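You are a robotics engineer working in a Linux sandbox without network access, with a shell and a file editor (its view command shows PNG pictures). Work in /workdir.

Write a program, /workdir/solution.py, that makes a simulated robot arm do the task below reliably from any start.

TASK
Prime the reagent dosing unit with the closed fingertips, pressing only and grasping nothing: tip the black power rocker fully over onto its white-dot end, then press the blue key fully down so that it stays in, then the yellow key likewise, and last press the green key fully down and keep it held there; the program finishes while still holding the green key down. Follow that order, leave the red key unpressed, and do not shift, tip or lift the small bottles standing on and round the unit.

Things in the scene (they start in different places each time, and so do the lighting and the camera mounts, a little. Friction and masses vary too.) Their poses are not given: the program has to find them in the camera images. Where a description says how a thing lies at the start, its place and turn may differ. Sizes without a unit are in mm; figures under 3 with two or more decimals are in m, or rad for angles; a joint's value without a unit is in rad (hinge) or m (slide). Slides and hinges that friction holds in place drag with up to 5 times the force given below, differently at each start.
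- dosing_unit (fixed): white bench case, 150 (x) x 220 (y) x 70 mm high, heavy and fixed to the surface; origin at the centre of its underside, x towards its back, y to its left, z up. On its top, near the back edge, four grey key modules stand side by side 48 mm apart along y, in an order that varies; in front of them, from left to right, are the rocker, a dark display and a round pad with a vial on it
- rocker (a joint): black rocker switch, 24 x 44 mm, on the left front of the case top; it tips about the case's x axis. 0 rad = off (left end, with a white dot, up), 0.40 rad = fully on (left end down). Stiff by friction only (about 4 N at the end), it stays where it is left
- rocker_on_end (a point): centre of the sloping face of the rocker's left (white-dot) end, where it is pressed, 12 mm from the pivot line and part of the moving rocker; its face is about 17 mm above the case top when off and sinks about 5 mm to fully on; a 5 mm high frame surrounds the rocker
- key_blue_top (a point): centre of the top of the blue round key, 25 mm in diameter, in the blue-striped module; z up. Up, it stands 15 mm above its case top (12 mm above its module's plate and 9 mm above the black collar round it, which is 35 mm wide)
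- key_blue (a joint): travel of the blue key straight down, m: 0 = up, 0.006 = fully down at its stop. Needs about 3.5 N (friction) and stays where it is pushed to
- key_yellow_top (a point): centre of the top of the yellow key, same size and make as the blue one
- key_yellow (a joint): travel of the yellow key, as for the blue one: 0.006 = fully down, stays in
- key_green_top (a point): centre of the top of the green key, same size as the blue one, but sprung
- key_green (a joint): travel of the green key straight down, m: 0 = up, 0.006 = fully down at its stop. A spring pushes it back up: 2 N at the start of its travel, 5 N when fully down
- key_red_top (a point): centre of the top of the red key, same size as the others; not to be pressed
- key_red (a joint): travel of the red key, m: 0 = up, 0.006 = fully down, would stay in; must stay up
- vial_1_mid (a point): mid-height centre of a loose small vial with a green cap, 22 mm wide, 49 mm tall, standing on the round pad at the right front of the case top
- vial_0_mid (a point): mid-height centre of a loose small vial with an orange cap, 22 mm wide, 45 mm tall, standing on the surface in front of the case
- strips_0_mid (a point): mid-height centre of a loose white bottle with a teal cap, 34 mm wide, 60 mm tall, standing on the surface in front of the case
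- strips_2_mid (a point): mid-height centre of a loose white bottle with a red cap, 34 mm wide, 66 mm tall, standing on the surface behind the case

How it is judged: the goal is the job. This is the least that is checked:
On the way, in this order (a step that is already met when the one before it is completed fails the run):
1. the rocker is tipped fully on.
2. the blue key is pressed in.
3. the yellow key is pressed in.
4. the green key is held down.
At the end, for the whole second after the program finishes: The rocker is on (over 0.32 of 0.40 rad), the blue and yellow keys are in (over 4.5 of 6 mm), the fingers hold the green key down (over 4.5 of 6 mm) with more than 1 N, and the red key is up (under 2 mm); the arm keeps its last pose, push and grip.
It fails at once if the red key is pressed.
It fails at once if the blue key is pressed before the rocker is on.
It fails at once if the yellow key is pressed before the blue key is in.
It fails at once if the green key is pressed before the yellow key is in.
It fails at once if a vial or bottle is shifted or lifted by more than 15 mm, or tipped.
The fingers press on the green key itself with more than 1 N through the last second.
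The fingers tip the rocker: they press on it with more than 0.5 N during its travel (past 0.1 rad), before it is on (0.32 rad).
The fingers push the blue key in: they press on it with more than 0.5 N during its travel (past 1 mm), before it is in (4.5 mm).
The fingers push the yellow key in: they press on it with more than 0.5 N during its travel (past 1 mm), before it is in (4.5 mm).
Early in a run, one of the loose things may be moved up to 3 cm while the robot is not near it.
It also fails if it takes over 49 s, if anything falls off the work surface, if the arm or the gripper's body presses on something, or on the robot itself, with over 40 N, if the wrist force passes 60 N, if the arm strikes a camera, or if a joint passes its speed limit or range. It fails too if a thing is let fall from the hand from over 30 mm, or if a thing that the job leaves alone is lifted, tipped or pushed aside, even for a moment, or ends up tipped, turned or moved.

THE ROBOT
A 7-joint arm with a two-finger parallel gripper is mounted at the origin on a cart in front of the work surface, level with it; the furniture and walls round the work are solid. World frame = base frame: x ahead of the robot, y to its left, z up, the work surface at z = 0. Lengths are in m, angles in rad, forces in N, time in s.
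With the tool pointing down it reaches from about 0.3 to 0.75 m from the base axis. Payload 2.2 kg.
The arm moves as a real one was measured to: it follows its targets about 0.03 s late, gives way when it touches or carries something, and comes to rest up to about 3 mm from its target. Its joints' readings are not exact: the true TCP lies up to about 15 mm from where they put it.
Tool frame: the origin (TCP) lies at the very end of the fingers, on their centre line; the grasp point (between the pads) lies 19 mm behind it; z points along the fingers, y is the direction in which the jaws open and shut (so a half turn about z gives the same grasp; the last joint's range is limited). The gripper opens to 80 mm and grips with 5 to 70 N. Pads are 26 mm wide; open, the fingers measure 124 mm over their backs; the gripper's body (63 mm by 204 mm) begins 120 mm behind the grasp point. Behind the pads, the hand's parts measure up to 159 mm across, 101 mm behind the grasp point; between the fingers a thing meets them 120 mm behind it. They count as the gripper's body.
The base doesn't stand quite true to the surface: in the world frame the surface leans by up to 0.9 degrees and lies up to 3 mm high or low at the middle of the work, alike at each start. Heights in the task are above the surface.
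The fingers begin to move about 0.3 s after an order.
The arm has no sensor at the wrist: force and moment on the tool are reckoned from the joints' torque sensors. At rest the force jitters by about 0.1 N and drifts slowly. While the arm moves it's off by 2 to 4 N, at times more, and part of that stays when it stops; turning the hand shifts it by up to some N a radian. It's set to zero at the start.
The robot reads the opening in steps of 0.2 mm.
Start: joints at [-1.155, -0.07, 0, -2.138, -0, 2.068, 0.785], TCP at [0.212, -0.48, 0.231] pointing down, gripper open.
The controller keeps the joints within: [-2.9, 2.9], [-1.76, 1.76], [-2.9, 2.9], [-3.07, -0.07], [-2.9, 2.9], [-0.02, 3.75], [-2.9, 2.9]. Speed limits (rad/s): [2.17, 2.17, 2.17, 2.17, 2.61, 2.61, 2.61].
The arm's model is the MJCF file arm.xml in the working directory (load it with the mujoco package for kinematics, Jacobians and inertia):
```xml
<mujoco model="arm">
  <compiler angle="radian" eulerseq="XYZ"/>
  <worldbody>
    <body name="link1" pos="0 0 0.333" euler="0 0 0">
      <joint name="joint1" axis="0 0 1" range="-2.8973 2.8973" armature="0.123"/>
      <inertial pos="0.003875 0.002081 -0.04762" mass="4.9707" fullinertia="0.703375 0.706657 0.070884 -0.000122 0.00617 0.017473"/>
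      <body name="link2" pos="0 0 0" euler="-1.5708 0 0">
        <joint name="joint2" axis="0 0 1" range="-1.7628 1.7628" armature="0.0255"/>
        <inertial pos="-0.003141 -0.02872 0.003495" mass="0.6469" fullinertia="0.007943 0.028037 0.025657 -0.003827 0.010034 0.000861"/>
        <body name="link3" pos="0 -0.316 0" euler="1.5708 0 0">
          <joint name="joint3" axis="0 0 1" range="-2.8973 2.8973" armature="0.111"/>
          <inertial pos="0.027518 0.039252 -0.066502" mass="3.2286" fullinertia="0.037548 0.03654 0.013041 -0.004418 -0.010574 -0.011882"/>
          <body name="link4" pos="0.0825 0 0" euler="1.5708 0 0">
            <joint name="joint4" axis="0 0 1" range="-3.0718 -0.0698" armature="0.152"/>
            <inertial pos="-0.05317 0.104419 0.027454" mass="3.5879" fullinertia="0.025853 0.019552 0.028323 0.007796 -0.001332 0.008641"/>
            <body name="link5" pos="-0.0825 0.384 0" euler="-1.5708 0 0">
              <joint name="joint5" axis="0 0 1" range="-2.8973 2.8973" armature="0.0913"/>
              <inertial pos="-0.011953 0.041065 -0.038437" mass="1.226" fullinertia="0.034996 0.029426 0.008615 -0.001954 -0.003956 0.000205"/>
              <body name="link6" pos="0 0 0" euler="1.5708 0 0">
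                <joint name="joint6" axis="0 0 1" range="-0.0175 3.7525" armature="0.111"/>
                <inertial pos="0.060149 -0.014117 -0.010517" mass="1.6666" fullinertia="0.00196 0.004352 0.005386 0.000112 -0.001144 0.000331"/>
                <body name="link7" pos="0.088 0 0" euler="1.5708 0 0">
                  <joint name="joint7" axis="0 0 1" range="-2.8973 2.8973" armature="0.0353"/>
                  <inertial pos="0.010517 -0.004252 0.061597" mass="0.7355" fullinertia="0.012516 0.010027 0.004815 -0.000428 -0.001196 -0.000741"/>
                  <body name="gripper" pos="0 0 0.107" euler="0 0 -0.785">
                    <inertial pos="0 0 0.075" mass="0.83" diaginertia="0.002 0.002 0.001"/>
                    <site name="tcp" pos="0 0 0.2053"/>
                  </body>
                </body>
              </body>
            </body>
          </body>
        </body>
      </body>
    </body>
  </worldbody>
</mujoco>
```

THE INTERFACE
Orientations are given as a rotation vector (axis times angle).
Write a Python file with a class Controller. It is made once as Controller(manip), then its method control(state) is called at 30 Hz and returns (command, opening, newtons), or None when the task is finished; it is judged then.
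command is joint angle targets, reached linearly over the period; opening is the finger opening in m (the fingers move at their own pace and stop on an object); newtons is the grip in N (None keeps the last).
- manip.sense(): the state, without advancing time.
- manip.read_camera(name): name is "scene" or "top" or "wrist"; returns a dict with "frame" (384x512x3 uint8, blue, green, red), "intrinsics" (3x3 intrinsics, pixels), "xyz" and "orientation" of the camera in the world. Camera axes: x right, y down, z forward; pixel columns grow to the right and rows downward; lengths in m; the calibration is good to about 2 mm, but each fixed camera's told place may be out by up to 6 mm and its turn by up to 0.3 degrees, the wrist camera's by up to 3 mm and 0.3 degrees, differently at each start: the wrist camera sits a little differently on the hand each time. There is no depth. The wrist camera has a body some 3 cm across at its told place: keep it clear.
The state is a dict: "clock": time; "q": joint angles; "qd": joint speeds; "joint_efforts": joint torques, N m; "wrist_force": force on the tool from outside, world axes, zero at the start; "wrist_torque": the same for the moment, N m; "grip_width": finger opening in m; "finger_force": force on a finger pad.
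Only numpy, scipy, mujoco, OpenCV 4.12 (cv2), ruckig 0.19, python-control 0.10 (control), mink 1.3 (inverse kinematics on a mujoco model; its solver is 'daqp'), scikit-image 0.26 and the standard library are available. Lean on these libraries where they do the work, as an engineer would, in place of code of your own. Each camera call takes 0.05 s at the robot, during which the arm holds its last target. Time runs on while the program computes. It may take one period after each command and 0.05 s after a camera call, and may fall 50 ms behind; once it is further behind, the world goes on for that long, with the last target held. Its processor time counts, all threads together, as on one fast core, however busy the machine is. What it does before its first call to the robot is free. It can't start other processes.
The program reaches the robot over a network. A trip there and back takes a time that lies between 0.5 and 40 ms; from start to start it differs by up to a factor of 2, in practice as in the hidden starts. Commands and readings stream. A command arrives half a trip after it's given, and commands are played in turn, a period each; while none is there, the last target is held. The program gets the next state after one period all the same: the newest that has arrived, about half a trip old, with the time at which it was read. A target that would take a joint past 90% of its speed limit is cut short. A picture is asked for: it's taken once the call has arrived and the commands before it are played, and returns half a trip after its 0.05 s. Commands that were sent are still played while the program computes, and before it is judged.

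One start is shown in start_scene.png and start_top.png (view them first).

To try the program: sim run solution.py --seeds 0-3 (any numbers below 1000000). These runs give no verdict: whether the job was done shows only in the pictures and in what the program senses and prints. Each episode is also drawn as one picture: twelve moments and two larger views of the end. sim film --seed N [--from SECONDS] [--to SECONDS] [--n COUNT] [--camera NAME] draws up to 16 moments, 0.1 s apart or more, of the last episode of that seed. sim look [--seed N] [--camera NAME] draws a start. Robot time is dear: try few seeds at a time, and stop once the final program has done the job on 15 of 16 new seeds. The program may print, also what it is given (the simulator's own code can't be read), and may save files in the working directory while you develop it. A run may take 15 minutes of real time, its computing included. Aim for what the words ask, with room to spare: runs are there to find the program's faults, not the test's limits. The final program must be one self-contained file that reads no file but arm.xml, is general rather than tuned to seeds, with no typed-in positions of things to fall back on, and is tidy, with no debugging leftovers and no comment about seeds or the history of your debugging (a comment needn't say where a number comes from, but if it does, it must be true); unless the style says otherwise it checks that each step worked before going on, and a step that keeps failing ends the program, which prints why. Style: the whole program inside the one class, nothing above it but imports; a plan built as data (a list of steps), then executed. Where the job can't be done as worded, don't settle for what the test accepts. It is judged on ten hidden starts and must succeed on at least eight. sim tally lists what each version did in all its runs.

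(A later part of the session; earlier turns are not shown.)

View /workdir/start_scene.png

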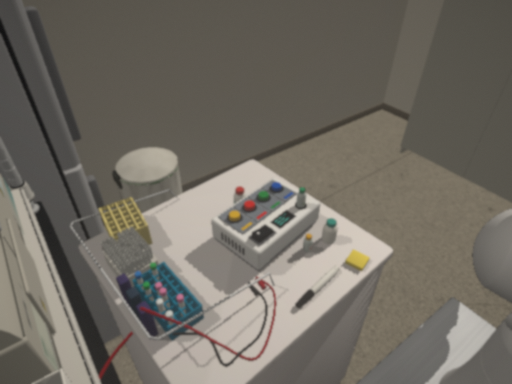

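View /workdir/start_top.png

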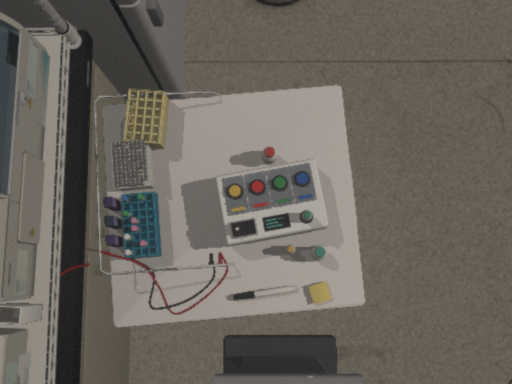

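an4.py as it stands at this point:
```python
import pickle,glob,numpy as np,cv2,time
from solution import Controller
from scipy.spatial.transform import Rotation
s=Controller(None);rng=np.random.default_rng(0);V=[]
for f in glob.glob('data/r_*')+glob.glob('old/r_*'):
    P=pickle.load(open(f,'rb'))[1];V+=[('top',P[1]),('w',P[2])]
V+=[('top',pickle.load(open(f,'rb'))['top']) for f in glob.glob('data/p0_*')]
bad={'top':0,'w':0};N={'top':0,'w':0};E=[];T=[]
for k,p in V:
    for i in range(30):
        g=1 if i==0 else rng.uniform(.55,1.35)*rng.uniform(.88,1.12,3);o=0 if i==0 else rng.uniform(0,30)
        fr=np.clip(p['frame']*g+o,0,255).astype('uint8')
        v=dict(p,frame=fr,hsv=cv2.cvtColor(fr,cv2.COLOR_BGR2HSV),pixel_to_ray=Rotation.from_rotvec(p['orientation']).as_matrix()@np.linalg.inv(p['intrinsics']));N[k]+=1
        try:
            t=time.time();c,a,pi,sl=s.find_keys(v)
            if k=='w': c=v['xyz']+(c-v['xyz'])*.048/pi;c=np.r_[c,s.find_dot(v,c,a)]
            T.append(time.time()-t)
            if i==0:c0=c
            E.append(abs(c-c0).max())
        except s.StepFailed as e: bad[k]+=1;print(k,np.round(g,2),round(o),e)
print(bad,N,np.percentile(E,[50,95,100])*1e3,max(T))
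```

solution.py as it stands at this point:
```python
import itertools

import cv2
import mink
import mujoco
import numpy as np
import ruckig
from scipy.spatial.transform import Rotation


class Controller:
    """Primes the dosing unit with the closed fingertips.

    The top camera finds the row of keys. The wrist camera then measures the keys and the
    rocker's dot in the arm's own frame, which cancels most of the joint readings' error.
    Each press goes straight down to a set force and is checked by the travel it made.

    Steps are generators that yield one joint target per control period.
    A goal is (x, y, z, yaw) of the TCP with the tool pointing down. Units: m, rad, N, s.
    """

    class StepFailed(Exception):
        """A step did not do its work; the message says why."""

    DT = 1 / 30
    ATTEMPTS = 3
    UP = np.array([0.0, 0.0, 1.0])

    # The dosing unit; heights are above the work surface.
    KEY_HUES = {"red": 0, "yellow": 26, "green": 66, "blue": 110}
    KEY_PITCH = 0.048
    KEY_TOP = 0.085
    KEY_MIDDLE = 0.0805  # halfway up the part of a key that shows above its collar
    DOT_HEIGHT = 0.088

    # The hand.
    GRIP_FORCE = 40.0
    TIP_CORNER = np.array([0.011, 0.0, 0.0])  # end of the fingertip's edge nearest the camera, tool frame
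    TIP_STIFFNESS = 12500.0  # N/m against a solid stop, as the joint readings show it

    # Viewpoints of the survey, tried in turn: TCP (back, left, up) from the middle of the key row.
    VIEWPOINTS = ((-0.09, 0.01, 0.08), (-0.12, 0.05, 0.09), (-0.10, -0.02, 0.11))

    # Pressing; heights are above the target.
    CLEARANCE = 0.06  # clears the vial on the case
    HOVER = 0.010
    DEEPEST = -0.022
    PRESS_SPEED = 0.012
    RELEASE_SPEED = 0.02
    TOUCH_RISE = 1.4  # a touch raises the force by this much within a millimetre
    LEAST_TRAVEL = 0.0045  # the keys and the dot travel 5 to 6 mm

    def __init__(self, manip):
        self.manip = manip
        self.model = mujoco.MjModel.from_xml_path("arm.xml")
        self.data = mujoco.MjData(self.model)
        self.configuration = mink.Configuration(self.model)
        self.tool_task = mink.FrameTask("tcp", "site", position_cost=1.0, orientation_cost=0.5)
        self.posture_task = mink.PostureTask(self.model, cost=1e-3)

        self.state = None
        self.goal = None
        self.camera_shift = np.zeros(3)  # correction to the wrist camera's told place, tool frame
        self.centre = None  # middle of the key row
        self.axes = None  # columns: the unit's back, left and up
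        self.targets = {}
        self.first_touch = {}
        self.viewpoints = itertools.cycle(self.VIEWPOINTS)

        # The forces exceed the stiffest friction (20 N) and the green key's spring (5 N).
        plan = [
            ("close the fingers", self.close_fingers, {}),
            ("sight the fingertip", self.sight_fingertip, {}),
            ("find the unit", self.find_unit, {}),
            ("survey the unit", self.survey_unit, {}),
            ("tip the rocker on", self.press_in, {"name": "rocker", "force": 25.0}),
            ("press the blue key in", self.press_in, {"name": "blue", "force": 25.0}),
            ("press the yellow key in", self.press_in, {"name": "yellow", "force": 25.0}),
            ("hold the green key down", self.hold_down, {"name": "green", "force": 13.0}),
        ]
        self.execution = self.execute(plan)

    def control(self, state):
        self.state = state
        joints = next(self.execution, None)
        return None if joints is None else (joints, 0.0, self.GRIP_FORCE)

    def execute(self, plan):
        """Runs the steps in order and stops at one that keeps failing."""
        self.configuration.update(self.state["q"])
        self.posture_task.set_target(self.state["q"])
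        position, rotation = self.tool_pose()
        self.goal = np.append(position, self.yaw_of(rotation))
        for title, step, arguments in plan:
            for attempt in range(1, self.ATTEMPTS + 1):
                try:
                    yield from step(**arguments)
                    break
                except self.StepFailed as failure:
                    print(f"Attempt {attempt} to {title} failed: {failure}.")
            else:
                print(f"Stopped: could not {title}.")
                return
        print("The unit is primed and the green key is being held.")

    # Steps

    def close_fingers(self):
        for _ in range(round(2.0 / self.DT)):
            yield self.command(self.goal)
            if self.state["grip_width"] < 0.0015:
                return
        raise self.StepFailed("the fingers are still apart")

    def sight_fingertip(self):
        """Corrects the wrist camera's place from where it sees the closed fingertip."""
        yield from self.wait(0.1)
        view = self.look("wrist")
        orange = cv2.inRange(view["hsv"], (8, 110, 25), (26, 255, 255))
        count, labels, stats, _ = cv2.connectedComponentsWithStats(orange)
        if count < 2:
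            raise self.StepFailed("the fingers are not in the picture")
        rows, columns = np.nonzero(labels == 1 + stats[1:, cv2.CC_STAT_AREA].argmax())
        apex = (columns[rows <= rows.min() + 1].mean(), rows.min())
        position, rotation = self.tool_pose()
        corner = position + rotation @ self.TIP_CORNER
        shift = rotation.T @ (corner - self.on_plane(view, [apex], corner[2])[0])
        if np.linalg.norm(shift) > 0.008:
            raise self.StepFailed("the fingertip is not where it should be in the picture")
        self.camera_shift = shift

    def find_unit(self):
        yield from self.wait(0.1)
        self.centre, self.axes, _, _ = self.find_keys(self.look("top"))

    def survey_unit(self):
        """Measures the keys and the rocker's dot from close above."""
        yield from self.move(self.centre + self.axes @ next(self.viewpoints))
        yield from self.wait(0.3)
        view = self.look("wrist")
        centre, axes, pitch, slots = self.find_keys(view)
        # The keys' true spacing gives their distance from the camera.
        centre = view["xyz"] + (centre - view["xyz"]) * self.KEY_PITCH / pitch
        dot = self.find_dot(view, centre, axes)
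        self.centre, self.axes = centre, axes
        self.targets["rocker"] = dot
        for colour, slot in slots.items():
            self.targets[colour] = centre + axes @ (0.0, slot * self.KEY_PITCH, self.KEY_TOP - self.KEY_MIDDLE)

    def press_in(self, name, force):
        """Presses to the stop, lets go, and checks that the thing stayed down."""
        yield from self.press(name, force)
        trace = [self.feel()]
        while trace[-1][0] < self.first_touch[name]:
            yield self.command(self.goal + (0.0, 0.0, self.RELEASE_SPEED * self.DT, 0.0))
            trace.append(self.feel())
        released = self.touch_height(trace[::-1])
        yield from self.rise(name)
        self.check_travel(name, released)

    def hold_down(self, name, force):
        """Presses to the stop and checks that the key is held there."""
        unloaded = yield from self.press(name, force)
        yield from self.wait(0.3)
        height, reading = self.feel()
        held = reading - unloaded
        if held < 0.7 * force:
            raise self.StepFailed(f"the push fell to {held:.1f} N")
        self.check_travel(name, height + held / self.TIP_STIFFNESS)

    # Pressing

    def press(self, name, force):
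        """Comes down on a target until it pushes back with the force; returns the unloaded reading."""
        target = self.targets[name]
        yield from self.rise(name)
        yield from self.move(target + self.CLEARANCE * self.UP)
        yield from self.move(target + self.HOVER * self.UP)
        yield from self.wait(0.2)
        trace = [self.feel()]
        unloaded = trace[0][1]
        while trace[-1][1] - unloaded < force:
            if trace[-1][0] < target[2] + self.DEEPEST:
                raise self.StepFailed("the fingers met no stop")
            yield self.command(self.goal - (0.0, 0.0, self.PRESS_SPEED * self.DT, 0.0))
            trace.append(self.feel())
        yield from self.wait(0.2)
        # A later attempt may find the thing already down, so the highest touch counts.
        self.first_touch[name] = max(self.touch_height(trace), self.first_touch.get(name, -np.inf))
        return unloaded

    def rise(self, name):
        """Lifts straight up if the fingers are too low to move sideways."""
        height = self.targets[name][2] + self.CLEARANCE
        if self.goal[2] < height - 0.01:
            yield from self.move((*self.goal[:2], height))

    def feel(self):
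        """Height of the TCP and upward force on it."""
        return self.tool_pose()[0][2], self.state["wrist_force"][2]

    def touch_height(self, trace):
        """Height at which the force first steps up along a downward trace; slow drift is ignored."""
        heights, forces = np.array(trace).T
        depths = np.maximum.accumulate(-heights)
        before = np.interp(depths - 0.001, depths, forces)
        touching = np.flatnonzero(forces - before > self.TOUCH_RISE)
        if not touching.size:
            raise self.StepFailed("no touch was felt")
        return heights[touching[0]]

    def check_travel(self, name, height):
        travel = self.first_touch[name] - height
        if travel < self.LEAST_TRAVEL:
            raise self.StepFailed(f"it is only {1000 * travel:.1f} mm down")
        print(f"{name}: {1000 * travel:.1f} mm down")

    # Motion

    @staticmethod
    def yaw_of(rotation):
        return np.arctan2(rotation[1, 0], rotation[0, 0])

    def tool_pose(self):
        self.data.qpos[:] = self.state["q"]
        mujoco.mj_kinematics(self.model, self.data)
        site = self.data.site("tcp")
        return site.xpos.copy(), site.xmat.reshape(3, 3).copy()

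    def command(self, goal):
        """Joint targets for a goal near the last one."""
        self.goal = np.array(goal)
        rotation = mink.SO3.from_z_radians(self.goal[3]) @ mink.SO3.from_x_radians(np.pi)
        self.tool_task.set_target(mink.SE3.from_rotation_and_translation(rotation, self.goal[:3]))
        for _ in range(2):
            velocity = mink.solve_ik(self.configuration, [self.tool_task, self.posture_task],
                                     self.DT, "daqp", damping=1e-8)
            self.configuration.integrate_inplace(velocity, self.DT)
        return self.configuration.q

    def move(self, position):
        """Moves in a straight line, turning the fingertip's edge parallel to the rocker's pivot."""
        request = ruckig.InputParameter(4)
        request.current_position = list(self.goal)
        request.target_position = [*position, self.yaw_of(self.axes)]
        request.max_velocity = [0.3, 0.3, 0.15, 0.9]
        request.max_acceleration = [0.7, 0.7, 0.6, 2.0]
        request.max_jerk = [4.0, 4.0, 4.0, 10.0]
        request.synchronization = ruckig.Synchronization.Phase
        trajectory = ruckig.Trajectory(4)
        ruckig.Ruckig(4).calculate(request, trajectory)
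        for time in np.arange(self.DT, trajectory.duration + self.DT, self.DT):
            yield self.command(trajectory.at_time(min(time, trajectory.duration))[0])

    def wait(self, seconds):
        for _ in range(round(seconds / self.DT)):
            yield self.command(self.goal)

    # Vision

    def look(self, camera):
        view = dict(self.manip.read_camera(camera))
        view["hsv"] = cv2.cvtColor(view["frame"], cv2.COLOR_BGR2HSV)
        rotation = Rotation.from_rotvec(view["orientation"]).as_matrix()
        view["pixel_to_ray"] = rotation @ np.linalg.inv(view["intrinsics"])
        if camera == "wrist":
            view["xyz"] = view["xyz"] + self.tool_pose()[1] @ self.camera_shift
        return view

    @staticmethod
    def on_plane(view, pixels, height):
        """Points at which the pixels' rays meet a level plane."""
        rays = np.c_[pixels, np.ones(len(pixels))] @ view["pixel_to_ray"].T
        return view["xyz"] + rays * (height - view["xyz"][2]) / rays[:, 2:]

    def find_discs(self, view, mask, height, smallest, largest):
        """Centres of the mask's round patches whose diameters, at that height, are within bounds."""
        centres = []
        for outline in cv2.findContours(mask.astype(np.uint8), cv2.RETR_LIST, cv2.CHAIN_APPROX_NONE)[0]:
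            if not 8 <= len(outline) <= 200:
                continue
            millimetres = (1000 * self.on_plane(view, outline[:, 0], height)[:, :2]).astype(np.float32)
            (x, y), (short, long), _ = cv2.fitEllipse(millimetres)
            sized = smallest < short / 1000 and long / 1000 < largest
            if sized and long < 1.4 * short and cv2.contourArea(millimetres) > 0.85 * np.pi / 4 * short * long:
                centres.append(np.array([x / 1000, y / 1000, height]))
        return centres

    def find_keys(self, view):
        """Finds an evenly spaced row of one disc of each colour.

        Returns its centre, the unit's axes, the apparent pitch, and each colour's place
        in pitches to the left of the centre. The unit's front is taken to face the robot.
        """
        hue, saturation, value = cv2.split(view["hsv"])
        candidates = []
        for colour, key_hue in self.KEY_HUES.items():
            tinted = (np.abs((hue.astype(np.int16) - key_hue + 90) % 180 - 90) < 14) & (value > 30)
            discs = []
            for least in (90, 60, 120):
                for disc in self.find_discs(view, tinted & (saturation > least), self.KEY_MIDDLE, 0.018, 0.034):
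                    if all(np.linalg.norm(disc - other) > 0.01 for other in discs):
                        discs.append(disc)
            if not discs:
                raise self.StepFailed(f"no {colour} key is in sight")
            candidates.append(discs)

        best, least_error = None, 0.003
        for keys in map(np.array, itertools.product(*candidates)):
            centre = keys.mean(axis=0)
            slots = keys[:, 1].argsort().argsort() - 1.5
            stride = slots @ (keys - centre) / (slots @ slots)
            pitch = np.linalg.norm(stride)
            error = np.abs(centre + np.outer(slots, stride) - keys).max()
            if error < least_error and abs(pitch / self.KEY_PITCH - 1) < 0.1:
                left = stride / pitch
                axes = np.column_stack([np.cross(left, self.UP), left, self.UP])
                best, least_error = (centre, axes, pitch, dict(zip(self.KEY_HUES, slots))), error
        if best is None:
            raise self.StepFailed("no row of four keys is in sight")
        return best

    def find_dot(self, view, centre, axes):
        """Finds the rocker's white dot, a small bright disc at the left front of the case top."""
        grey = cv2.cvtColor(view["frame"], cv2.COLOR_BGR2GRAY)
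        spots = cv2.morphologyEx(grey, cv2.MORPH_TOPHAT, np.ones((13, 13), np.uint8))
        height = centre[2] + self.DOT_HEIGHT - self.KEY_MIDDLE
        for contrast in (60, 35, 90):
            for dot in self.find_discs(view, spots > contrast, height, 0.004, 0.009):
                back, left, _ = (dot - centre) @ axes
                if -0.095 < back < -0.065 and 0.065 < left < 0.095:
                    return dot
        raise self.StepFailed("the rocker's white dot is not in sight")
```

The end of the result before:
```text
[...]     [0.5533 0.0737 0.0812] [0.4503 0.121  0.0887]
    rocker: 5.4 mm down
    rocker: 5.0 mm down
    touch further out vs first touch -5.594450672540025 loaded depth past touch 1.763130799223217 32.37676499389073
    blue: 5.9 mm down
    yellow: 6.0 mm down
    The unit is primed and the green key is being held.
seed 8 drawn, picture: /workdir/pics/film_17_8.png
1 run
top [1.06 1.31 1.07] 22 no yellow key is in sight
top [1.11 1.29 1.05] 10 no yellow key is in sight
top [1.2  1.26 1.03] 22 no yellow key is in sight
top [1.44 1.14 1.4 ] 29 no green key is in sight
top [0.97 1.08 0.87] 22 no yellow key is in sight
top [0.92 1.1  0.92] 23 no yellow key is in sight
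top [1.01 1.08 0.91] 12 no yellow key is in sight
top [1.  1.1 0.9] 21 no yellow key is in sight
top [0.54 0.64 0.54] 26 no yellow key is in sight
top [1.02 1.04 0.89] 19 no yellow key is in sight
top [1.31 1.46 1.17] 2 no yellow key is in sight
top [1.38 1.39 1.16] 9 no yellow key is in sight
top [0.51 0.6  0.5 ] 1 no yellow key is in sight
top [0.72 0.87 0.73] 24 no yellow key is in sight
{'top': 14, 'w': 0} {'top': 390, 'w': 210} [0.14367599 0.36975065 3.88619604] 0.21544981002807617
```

```bash
cd /workdir; sed -i 's/"yellow": 26, /"yellow": 30, /; s/% 180 - 90) < 14)/% 180 - 90) < 17)/' solution.py; python an4.py; sim run solution.py --seeds 100-107
```

```text
top [1.44 1.14 1.4 ] 29 no green key is in sight
{'top': 1, 'w': 0} {'top': 390, 'w': 210} [0.14543152 0.36531267 3.88619604] 0.185136079788208
seed 100: ran (30.87 s)
  peaks (forces smoothed over 0.04 s; joint_speed as a share of its limit): {'wrist_N': 28.6, 'joint_speed': 0.28}
  printed:
    rocker: 5.8 mm down
    blue: 5.9 mm down
    yellow: 6.0 mm down
    green: 5.8 mm down
    The unit is primed and the green key is being held.
seed 101: ran (31.59 s)
  peaks (forces smoothed over 0.04 s; joint_speed as a share of its limit): {'wrist_N': 27.59, 'joint_speed': 0.35}
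  printed:
    rocker: 5.5 mm down
    blue: 5.9 mm down
    yellow: 6.0 mm down
    green: 5.9 mm down
    The unit is primed and the green key is being held.
seed 102: ran (30.53 s)
  peaks (forces smoothed over 0.04 s; joint_speed as a share of its limit): {'wrist_N': 28.07, 'joint_speed': 0.32}
  printed:
    rocker: 5.7 mm down
    blue: 5.9 mm down
    yellow: 6.0 mm down
    green: 5.9 mm down
    The unit is primed and the green key is being held.
seed 103: ran (31.43 s)
  peaks (forces smoothed over 0.04 s; joint_speed as a share of its limit): {'wrist_N': 28.35, 'joint_speed': 0.31}
  printed:
    rocker: 5.8 mm down
    blue: 6.0 mm down
    yellow: 5.8 mm down
    green: 5.8 mm down
    The unit is primed and the green key is being held.
seed 104: ran (30.99 s)
  peaks (forces smoothed over 0.04 s; joint_speed as a share of its limit): {'wrist_N': 29.21, 'joint_speed': 0.33}
  printed:
    rocker: 5.7 mm down
    blue: 5.9 mm down
    yellow: 6.0 mm down
    green: 5.8 mm down
    The unit is primed and the green key is being held.
seed 105: ran (30.11 s)
  peaks (forces smoothed over 0.04 s; joint_speed as a share of its limit): {'wrist_N': 29.79, 'joint_speed': 0.36}
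  printed:
    rocker: 5.9 mm down
    blue: 6.0 mm down
    yellow: 5.9 mm down
    green: 5.7 mm down
    The unit is primed and the green key is being held.
seed 106: ran (31.58 s)
  peaks (forces smoothed over 0.04 s; joint_speed as a share of its limit): {'wrist_N': 28.84, 'joint_speed': 0.28}
  printed:
    rocker: 5.3 mm down
    blue: 6.0 mm down
    yellow: 5.9 mm down
    green: 5.9 mm down
    The unit is primed and the green key is being held.
seed 107: ran (30.53 s)
  peaks (forces smoothed over 0.04 s; joint_speed as a share of its limit): {'wrist_N': 27.64, 'joint_speed': 0.26}
  printed:
    rocker: 5.9 mm down
    blue: 5.9 mm down
    yellow: 6.0 mm down
    green: 6.0 mm down
    The unit is primed and the green key is being held.
seed 100 drawn, picture: /workdir/pics/film_25_100.png
seed 101 drawn, picture: /workdir/pics/film_25_101.png
seed 102 drawn, picture: /workdir/pics/film_25_102.png
seed 103 drawn, picture: /workdir/pics/film_25_103.png
seed 104 drawn, picture: /workdir/pics/film_25_104.png
seed 105 drawn, picture: /workdir/pics/film_25_105.png
seed 106 drawn, picture: /workdir/pics/film_25_106.png
seed 107 drawn, picture: /workdir/pics/film_25_107.png
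8 run
```

```bash
cd /workdir; sim run solution.py --seeds 108-115; python - <<'E'
import cv2,glob,numpy as np
fs=[glob.glob(f'pics/film_*_{s}.png')[0] for s in range(100,116)]
for h in (0,1):
    T=[]
    for f in fs[8*h:8*h+8]:
        im=cv2.imread(f)
        a=cv2.resize(im[70:170,110:230],(300,250),interpolation=cv2.INTER_CUBIC);b=cv2.resize(im[520:620,1010:1130],(300,250),interpolation=cv2.INTER_CUBIC)
        T.append(np.hstack([np.vstack([a,b]),cv2.resize(im[675:,100:600],(556,500))]))
    cv2.imwrite(f'e{h}.png',np.vstack([np.hstack(T[i:i+2]) for i in range(0,8,2)]))
E
```

View /workdir/e0.png

View /workdir/e1.png

```text
seed 108: ran (30.47 s)
  peaks (forces smoothed over 0.04 s; joint_speed as a share of its limit): {'wrist_N': 27.77, 'joint_speed': 0.3}
  printed:
    rocker: 5.6 mm down
    blue: 5.9 mm down
    yellow: 6.0 mm down
    green: 5.8 mm down
    The unit is primed and the green key is being held.
seed 109: ran (29.75 s)
  peaks (forces smoothed over 0.04 s; joint_speed as a share of its limit): {'wrist_N': 27.97, 'joint_speed': 0.35}
  printed:
    rocker: 5.9 mm down
    blue: 5.8 mm down
    yellow: 6.1 mm down
    green: 5.7 mm down
    The unit is primed and the green key is being held.
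seed 110: ran (31.21 s)
  peaks (forces smoothed over 0.04 s; joint_speed as a share of its limit): {'wrist_N': 27.65, 'joint_speed': 0.3}
  printed:
    rocker: 5.4 mm down
    blue: 5.9 mm down
    yellow: 6.0 mm down
    green: 5.8 mm down
    The unit is primed and the green key is being held.
seed 111: ran (31.15 s)
  peaks (forces smoothed over 0.04 s; joint_speed as a share of its limit): {'wrist_N': 27.74, 'joint_speed': 0.36}
  printed:
    rocker: 5.6 mm down
    blue: 6.0 mm down
    yellow: 5.8 mm down
    green: 5.9 mm down
    The unit is primed and the green key is being held.
seed 112: ran (30.83 s)
  peaks (forces smoothed over 0.04 s; joint_speed as a share of its limit): {'wrist_N': 27.2, 'joint_speed': 0.3}
  printed:
    rocker: 5.7 mm down
    blue: 5.9 mm down
    yellow: 5.9 mm down
    green: 5.9 mm down
    The unit is primed and the green key is being held.
seed 113: ran (31.15 s)
  peaks (forces smoothed over 0.04 s; joint_speed as a share of its limit): {'wrist_N': 27.59, 'joint_speed': 0.36}
  printed:
    rocker: 5.1 mm down
    blue: 5.9 mm down
    yellow: 5.9 mm down
    green: 5.9 mm down
    The unit is primed and the green key is being held.
seed 114: ran (31.03 s)
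  peaks (forces smoothed over 0.04 s; joint_speed as a share of its limit): {'wrist_N': 28.33, 'joint_speed': 0.28}
  printed:
    rocker: 5.3 mm down
    blue: 5.9 mm down
    yellow: 5.9 mm down
    green: 5.9 mm down
    The unit is primed and the green key is being held.
seed 115: ran (30.13 s)
  peaks (forces smoothed over 0.04 s; joint_speed as a share of its limit): {'wrist_N': 27.63, 'joint_speed': 0.37}
  printed:
    rocker: 5.5 mm down
    blue: 5.9 mm down
    yellow: 5.9 mm down
    green: 5.8 mm down
    The unit is primed and the green key is being held.
seed 108 drawn, picture: /workdir/pics/film_33_108.png
seed 109 drawn, picture: /workdir/pics/film_33_109.png
seed 110 drawn, picture: /workdir/pics/film_33_110.png
seed 111 drawn, picture: /workdir/pics/film_33_111.png
seed 112 drawn, picture: /workdir/pics/film_33_112.png
seed 113 drawn, picture: /workdir/pics/film_33_113.png
seed 114 drawn, picture: /workdir/pics/film_33_114.png
seed 115 drawn, picture: /workdir/pics/film_33_115.png
8 run
```

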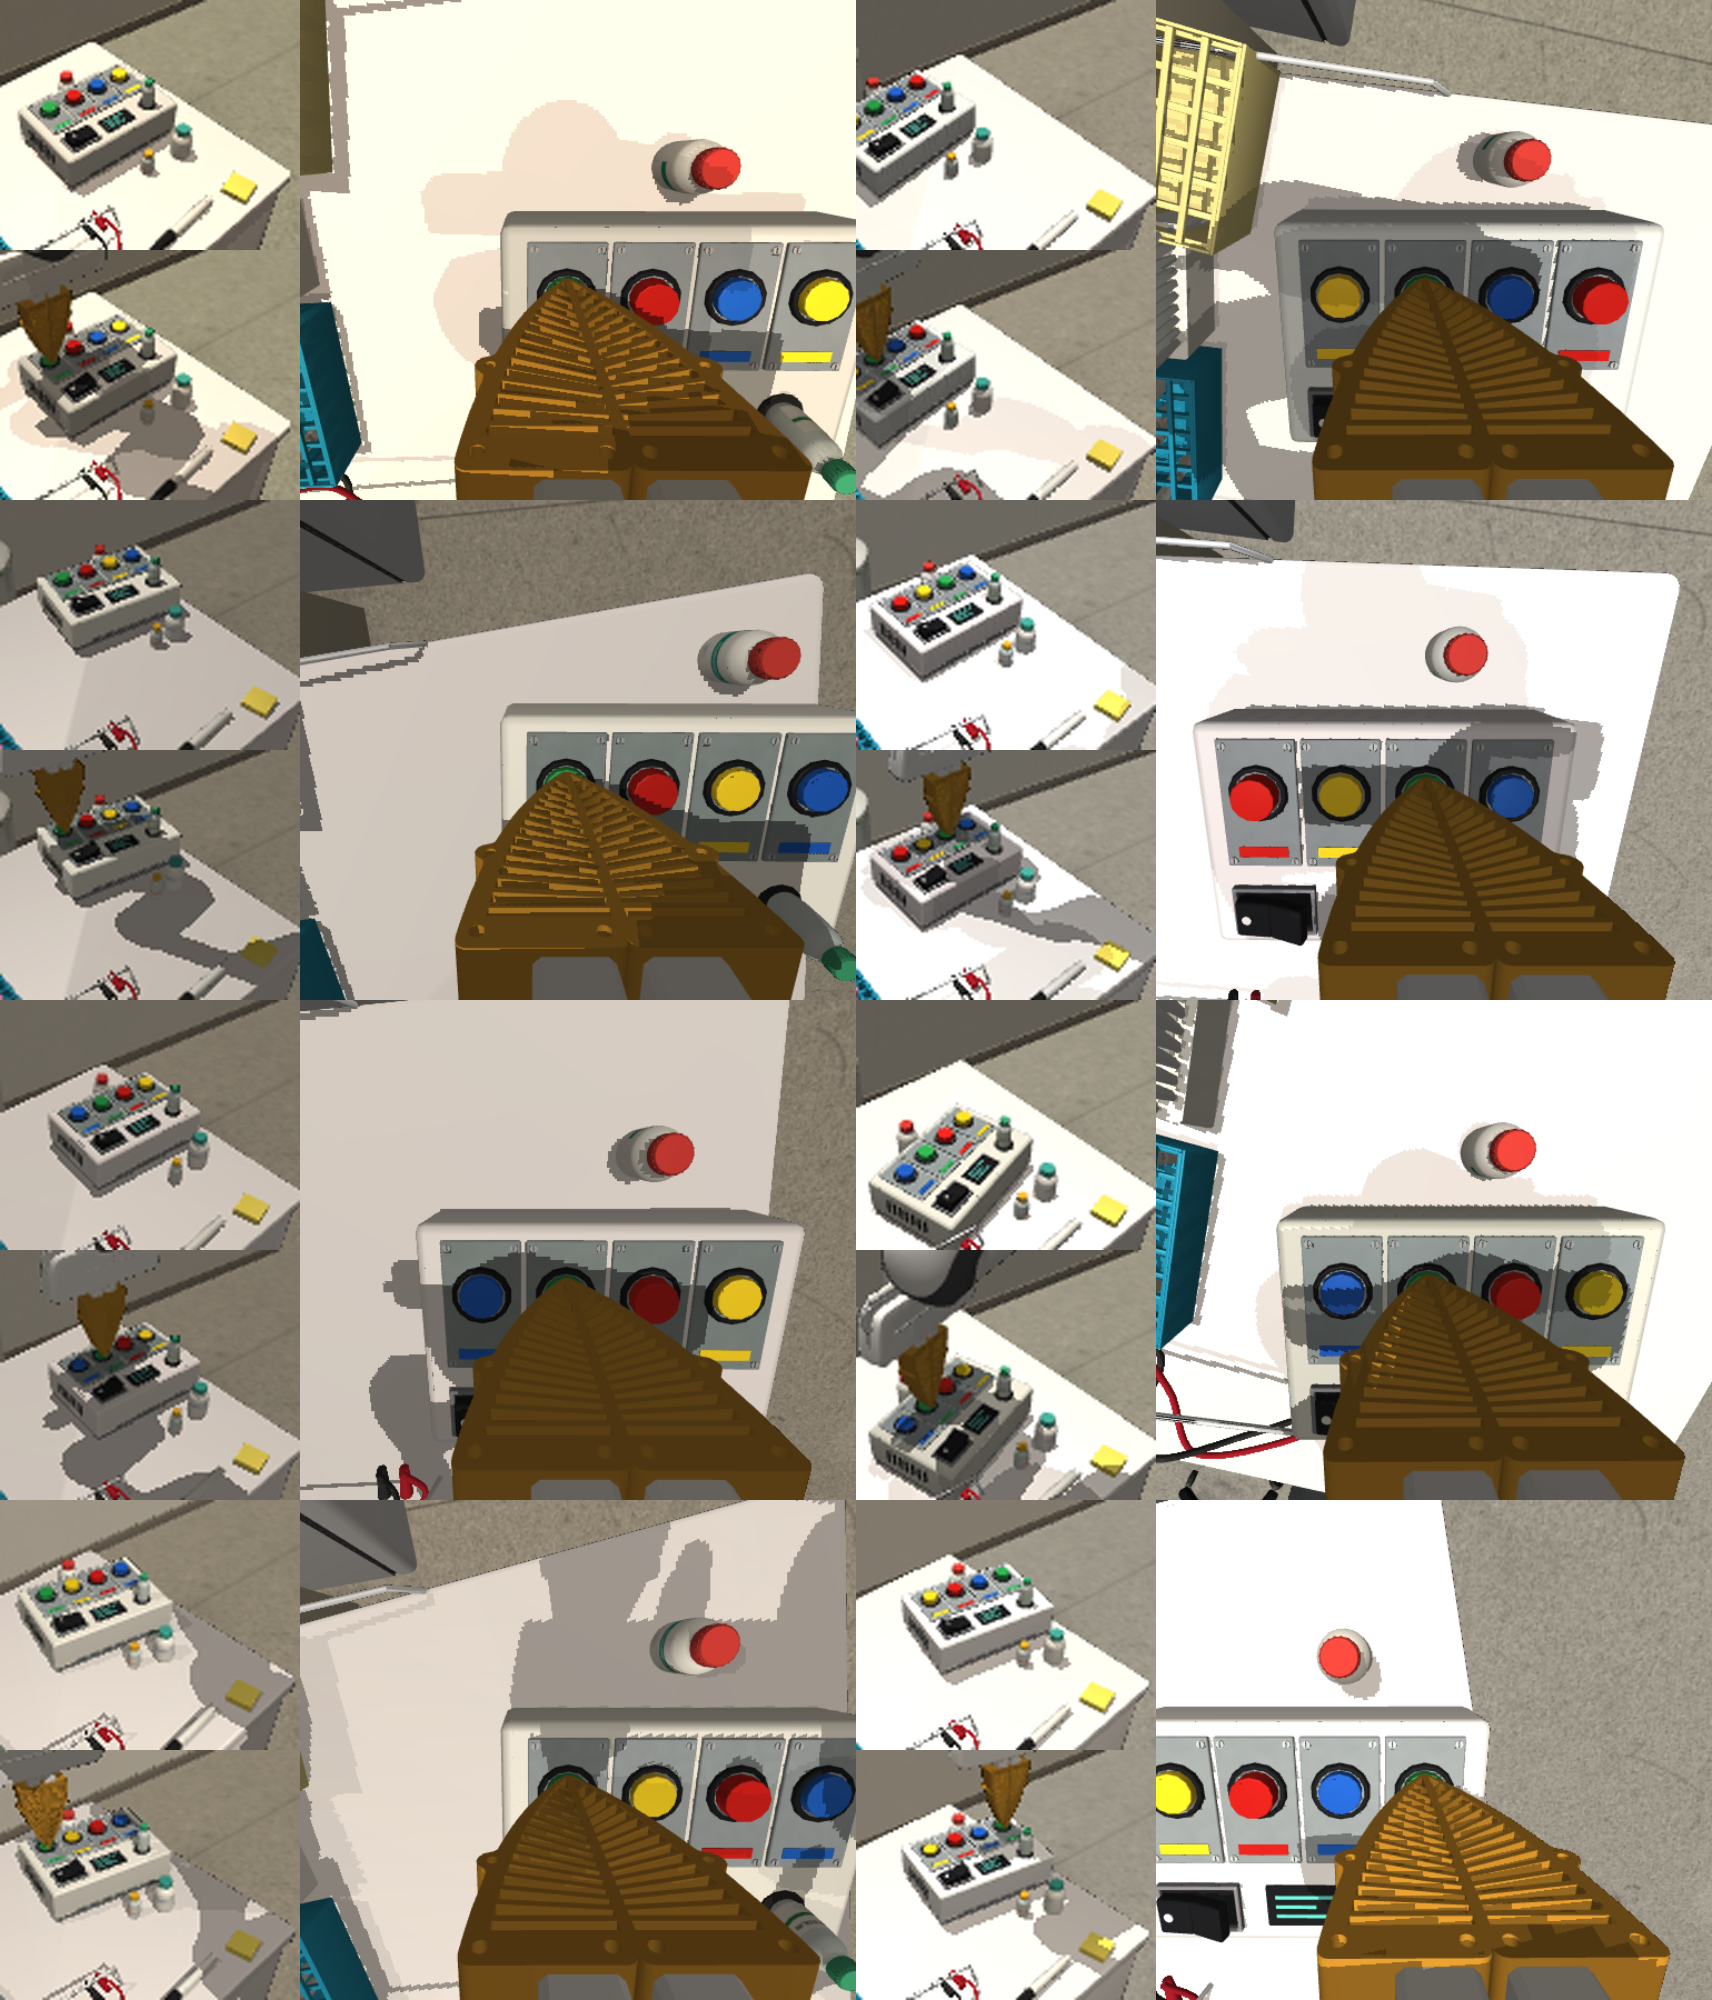

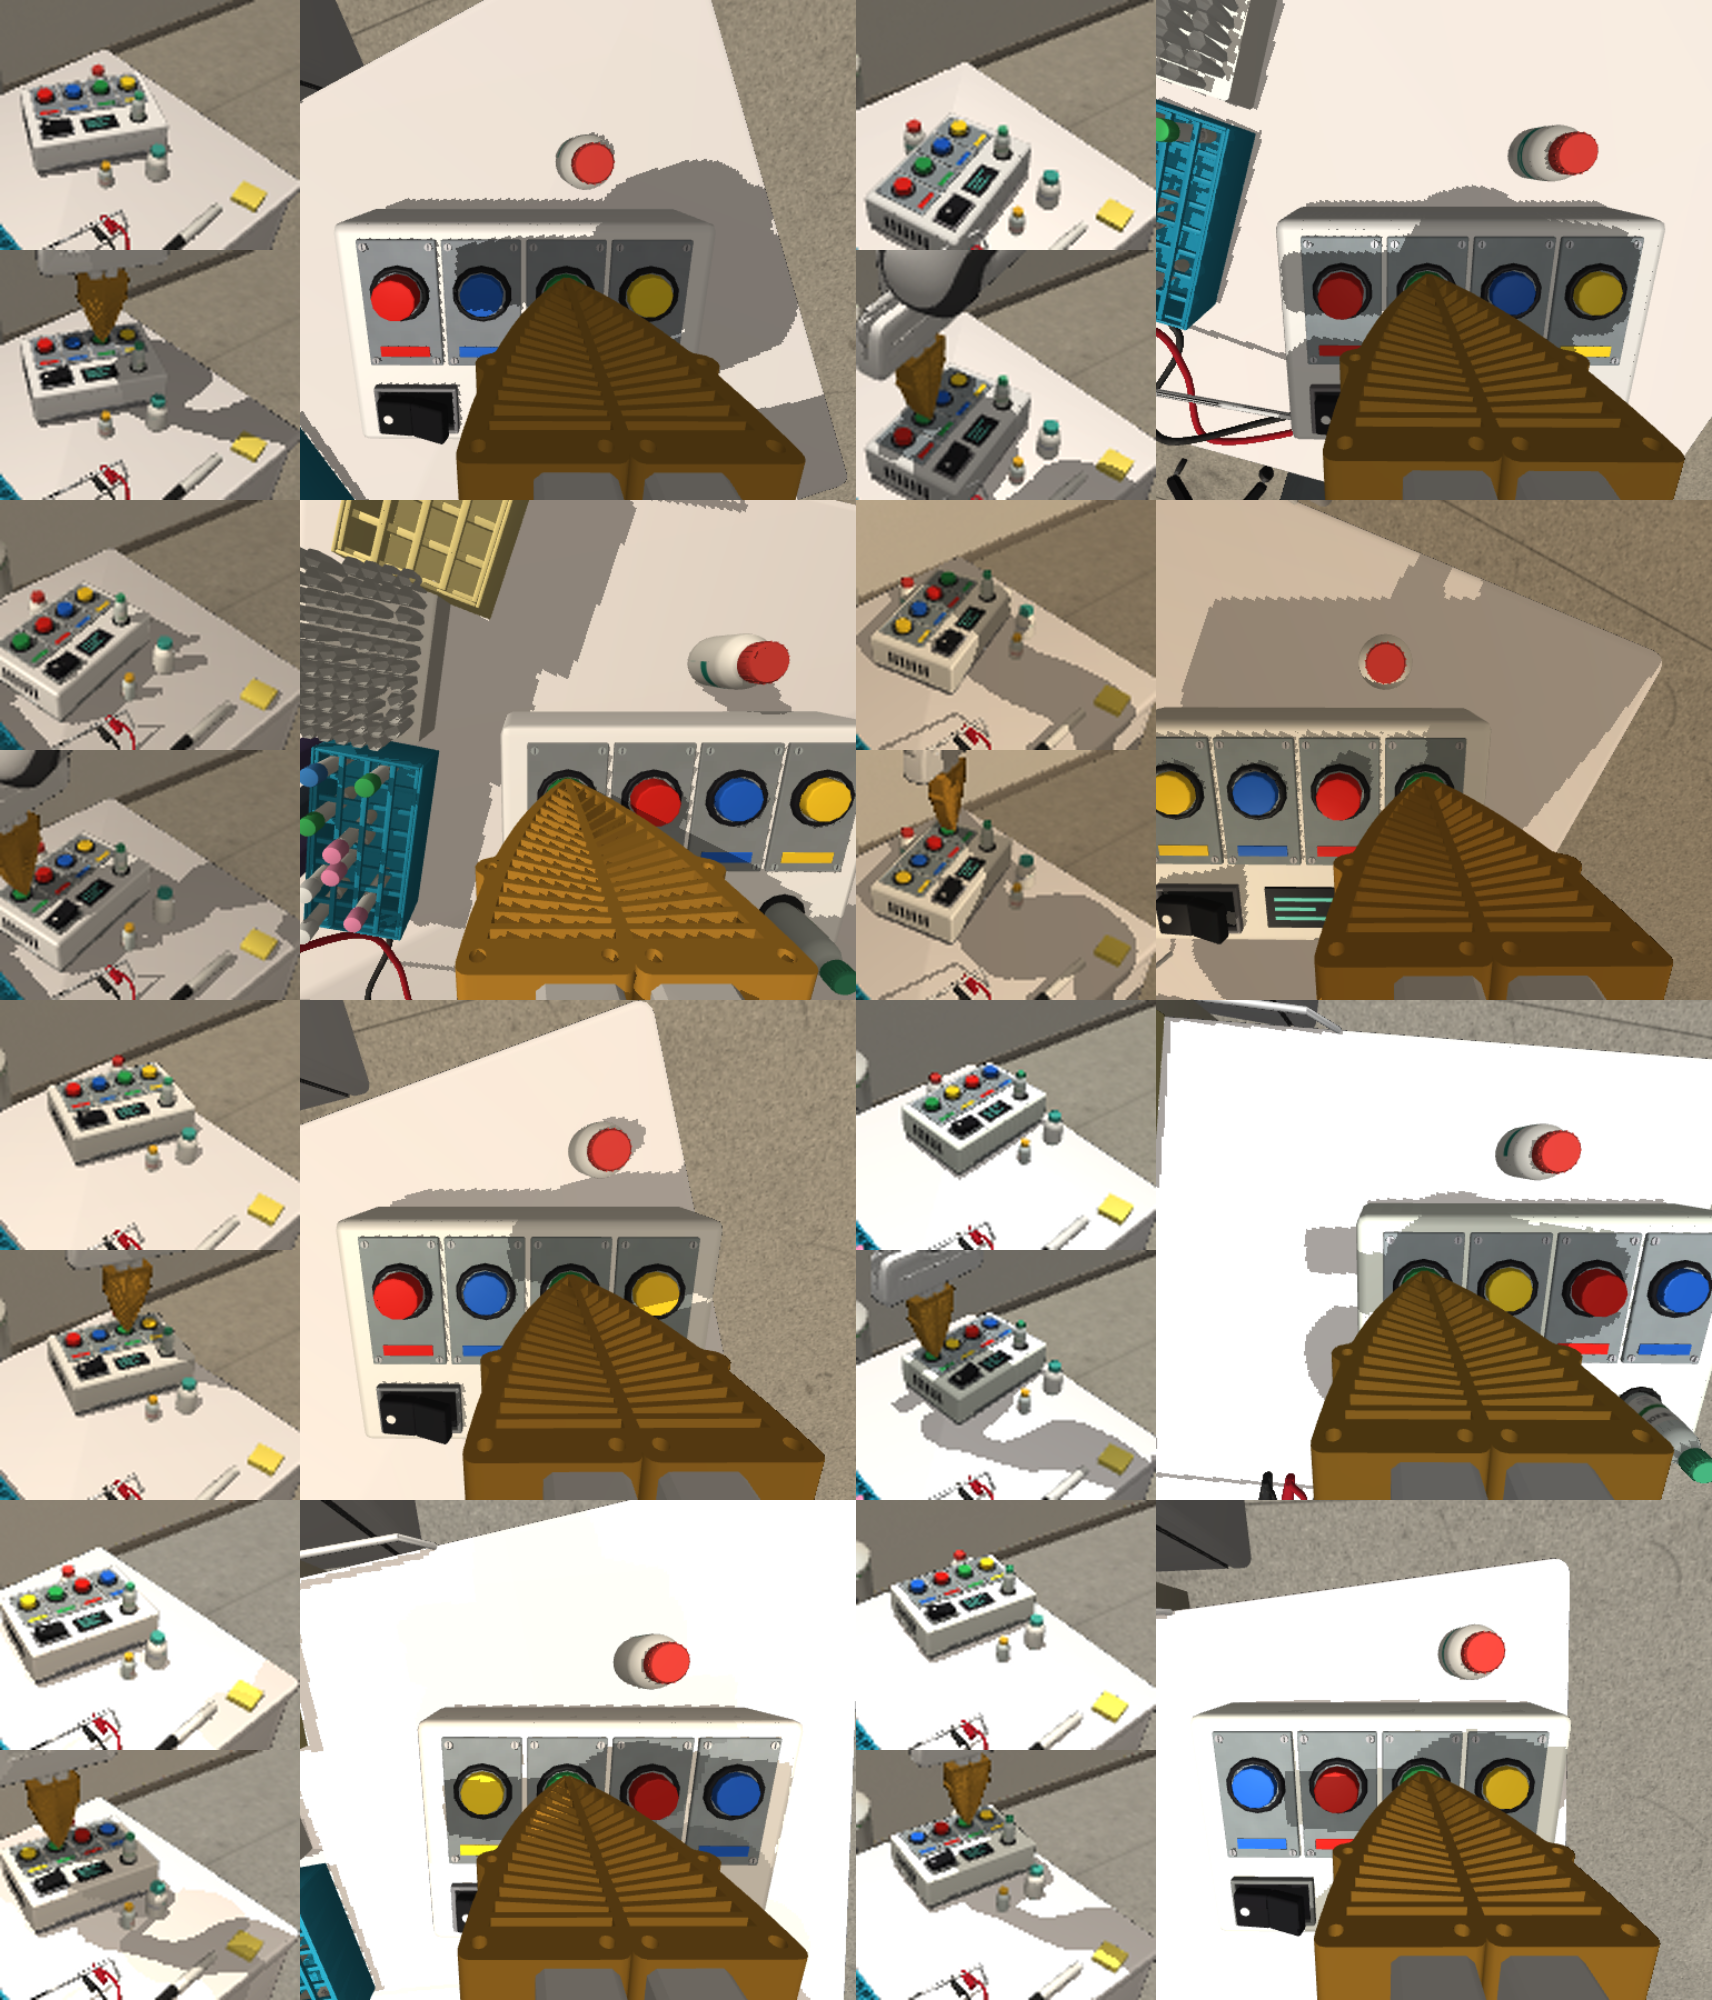

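```bash
cd /workdir; f=$(sim film --seed 109 --from 3.5 --to 11 --n 6 --camera scene | grep -o '/workdir.*png'); cp $f m.png; sim tally; mkdir -p scratch; mv an*.py dev*.py probe*.py pl.py v.py old data e0.png e1.png m2.png scratch/; ls
```

View /workdir/m.png

```text
version 1, probe0.py: 6 runs, on seeds 0-5; peak wrist force 0 N, highest fall 0 mm, largest shift of a thing to be left alone 0 mm
version 2, probe1.py: 3 runs, on seeds 0-2; peak wrist force 2 N, highest fall 0 mm, largest shift of a thing to be left alone 0 mm
version 3, dev.py: 3 runs, on seeds 0-2; peak wrist force 30 N, highest fall 0 mm, largest shift of a thing to be left alone 0 mm
version 4, dev.py: 4 runs, on seeds 4-7; peak wrist force 29 N, highest fall 0 mm, largest shift of a thing to be left alone 0 mm
version 5, dev2.py: 1 runs, on seeds 8; peak wrist force 34 N, highest fall 0 mm, largest shift of a thing to be left alone 0 mm
version 6, solution.py as it stands: 16 runs, on seeds 100-115; peak wrist force 30 N, highest fall 0 mm, largest shift of a thing to be left alone 0 mm
arm.xml
m.png
pics
scratch
solution.py
start_scene.png
start_top.png
```

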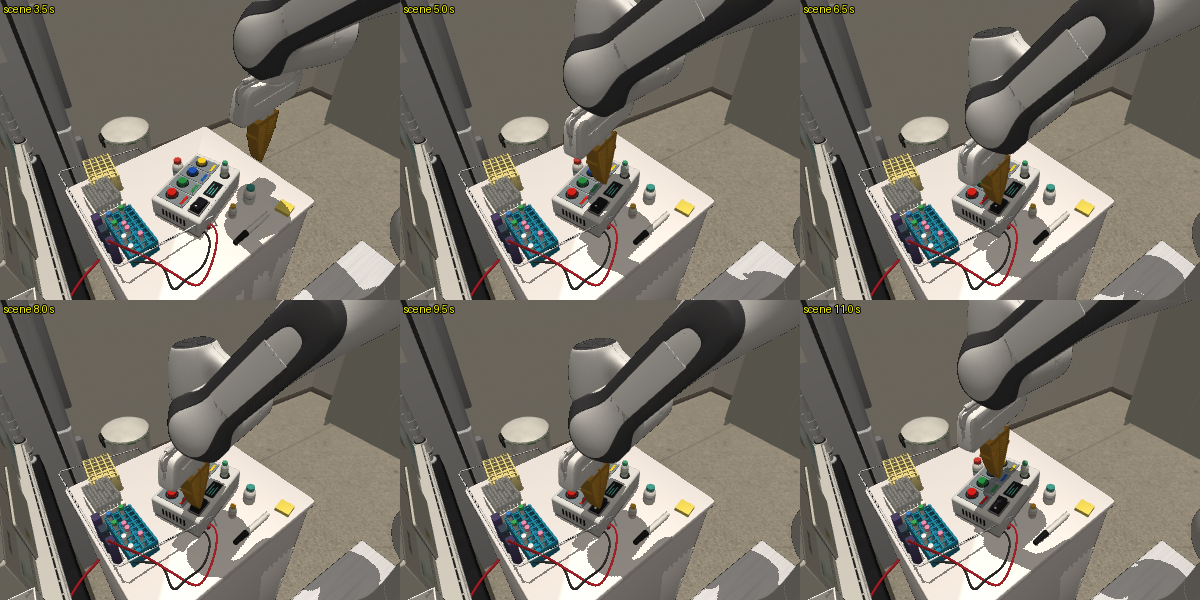

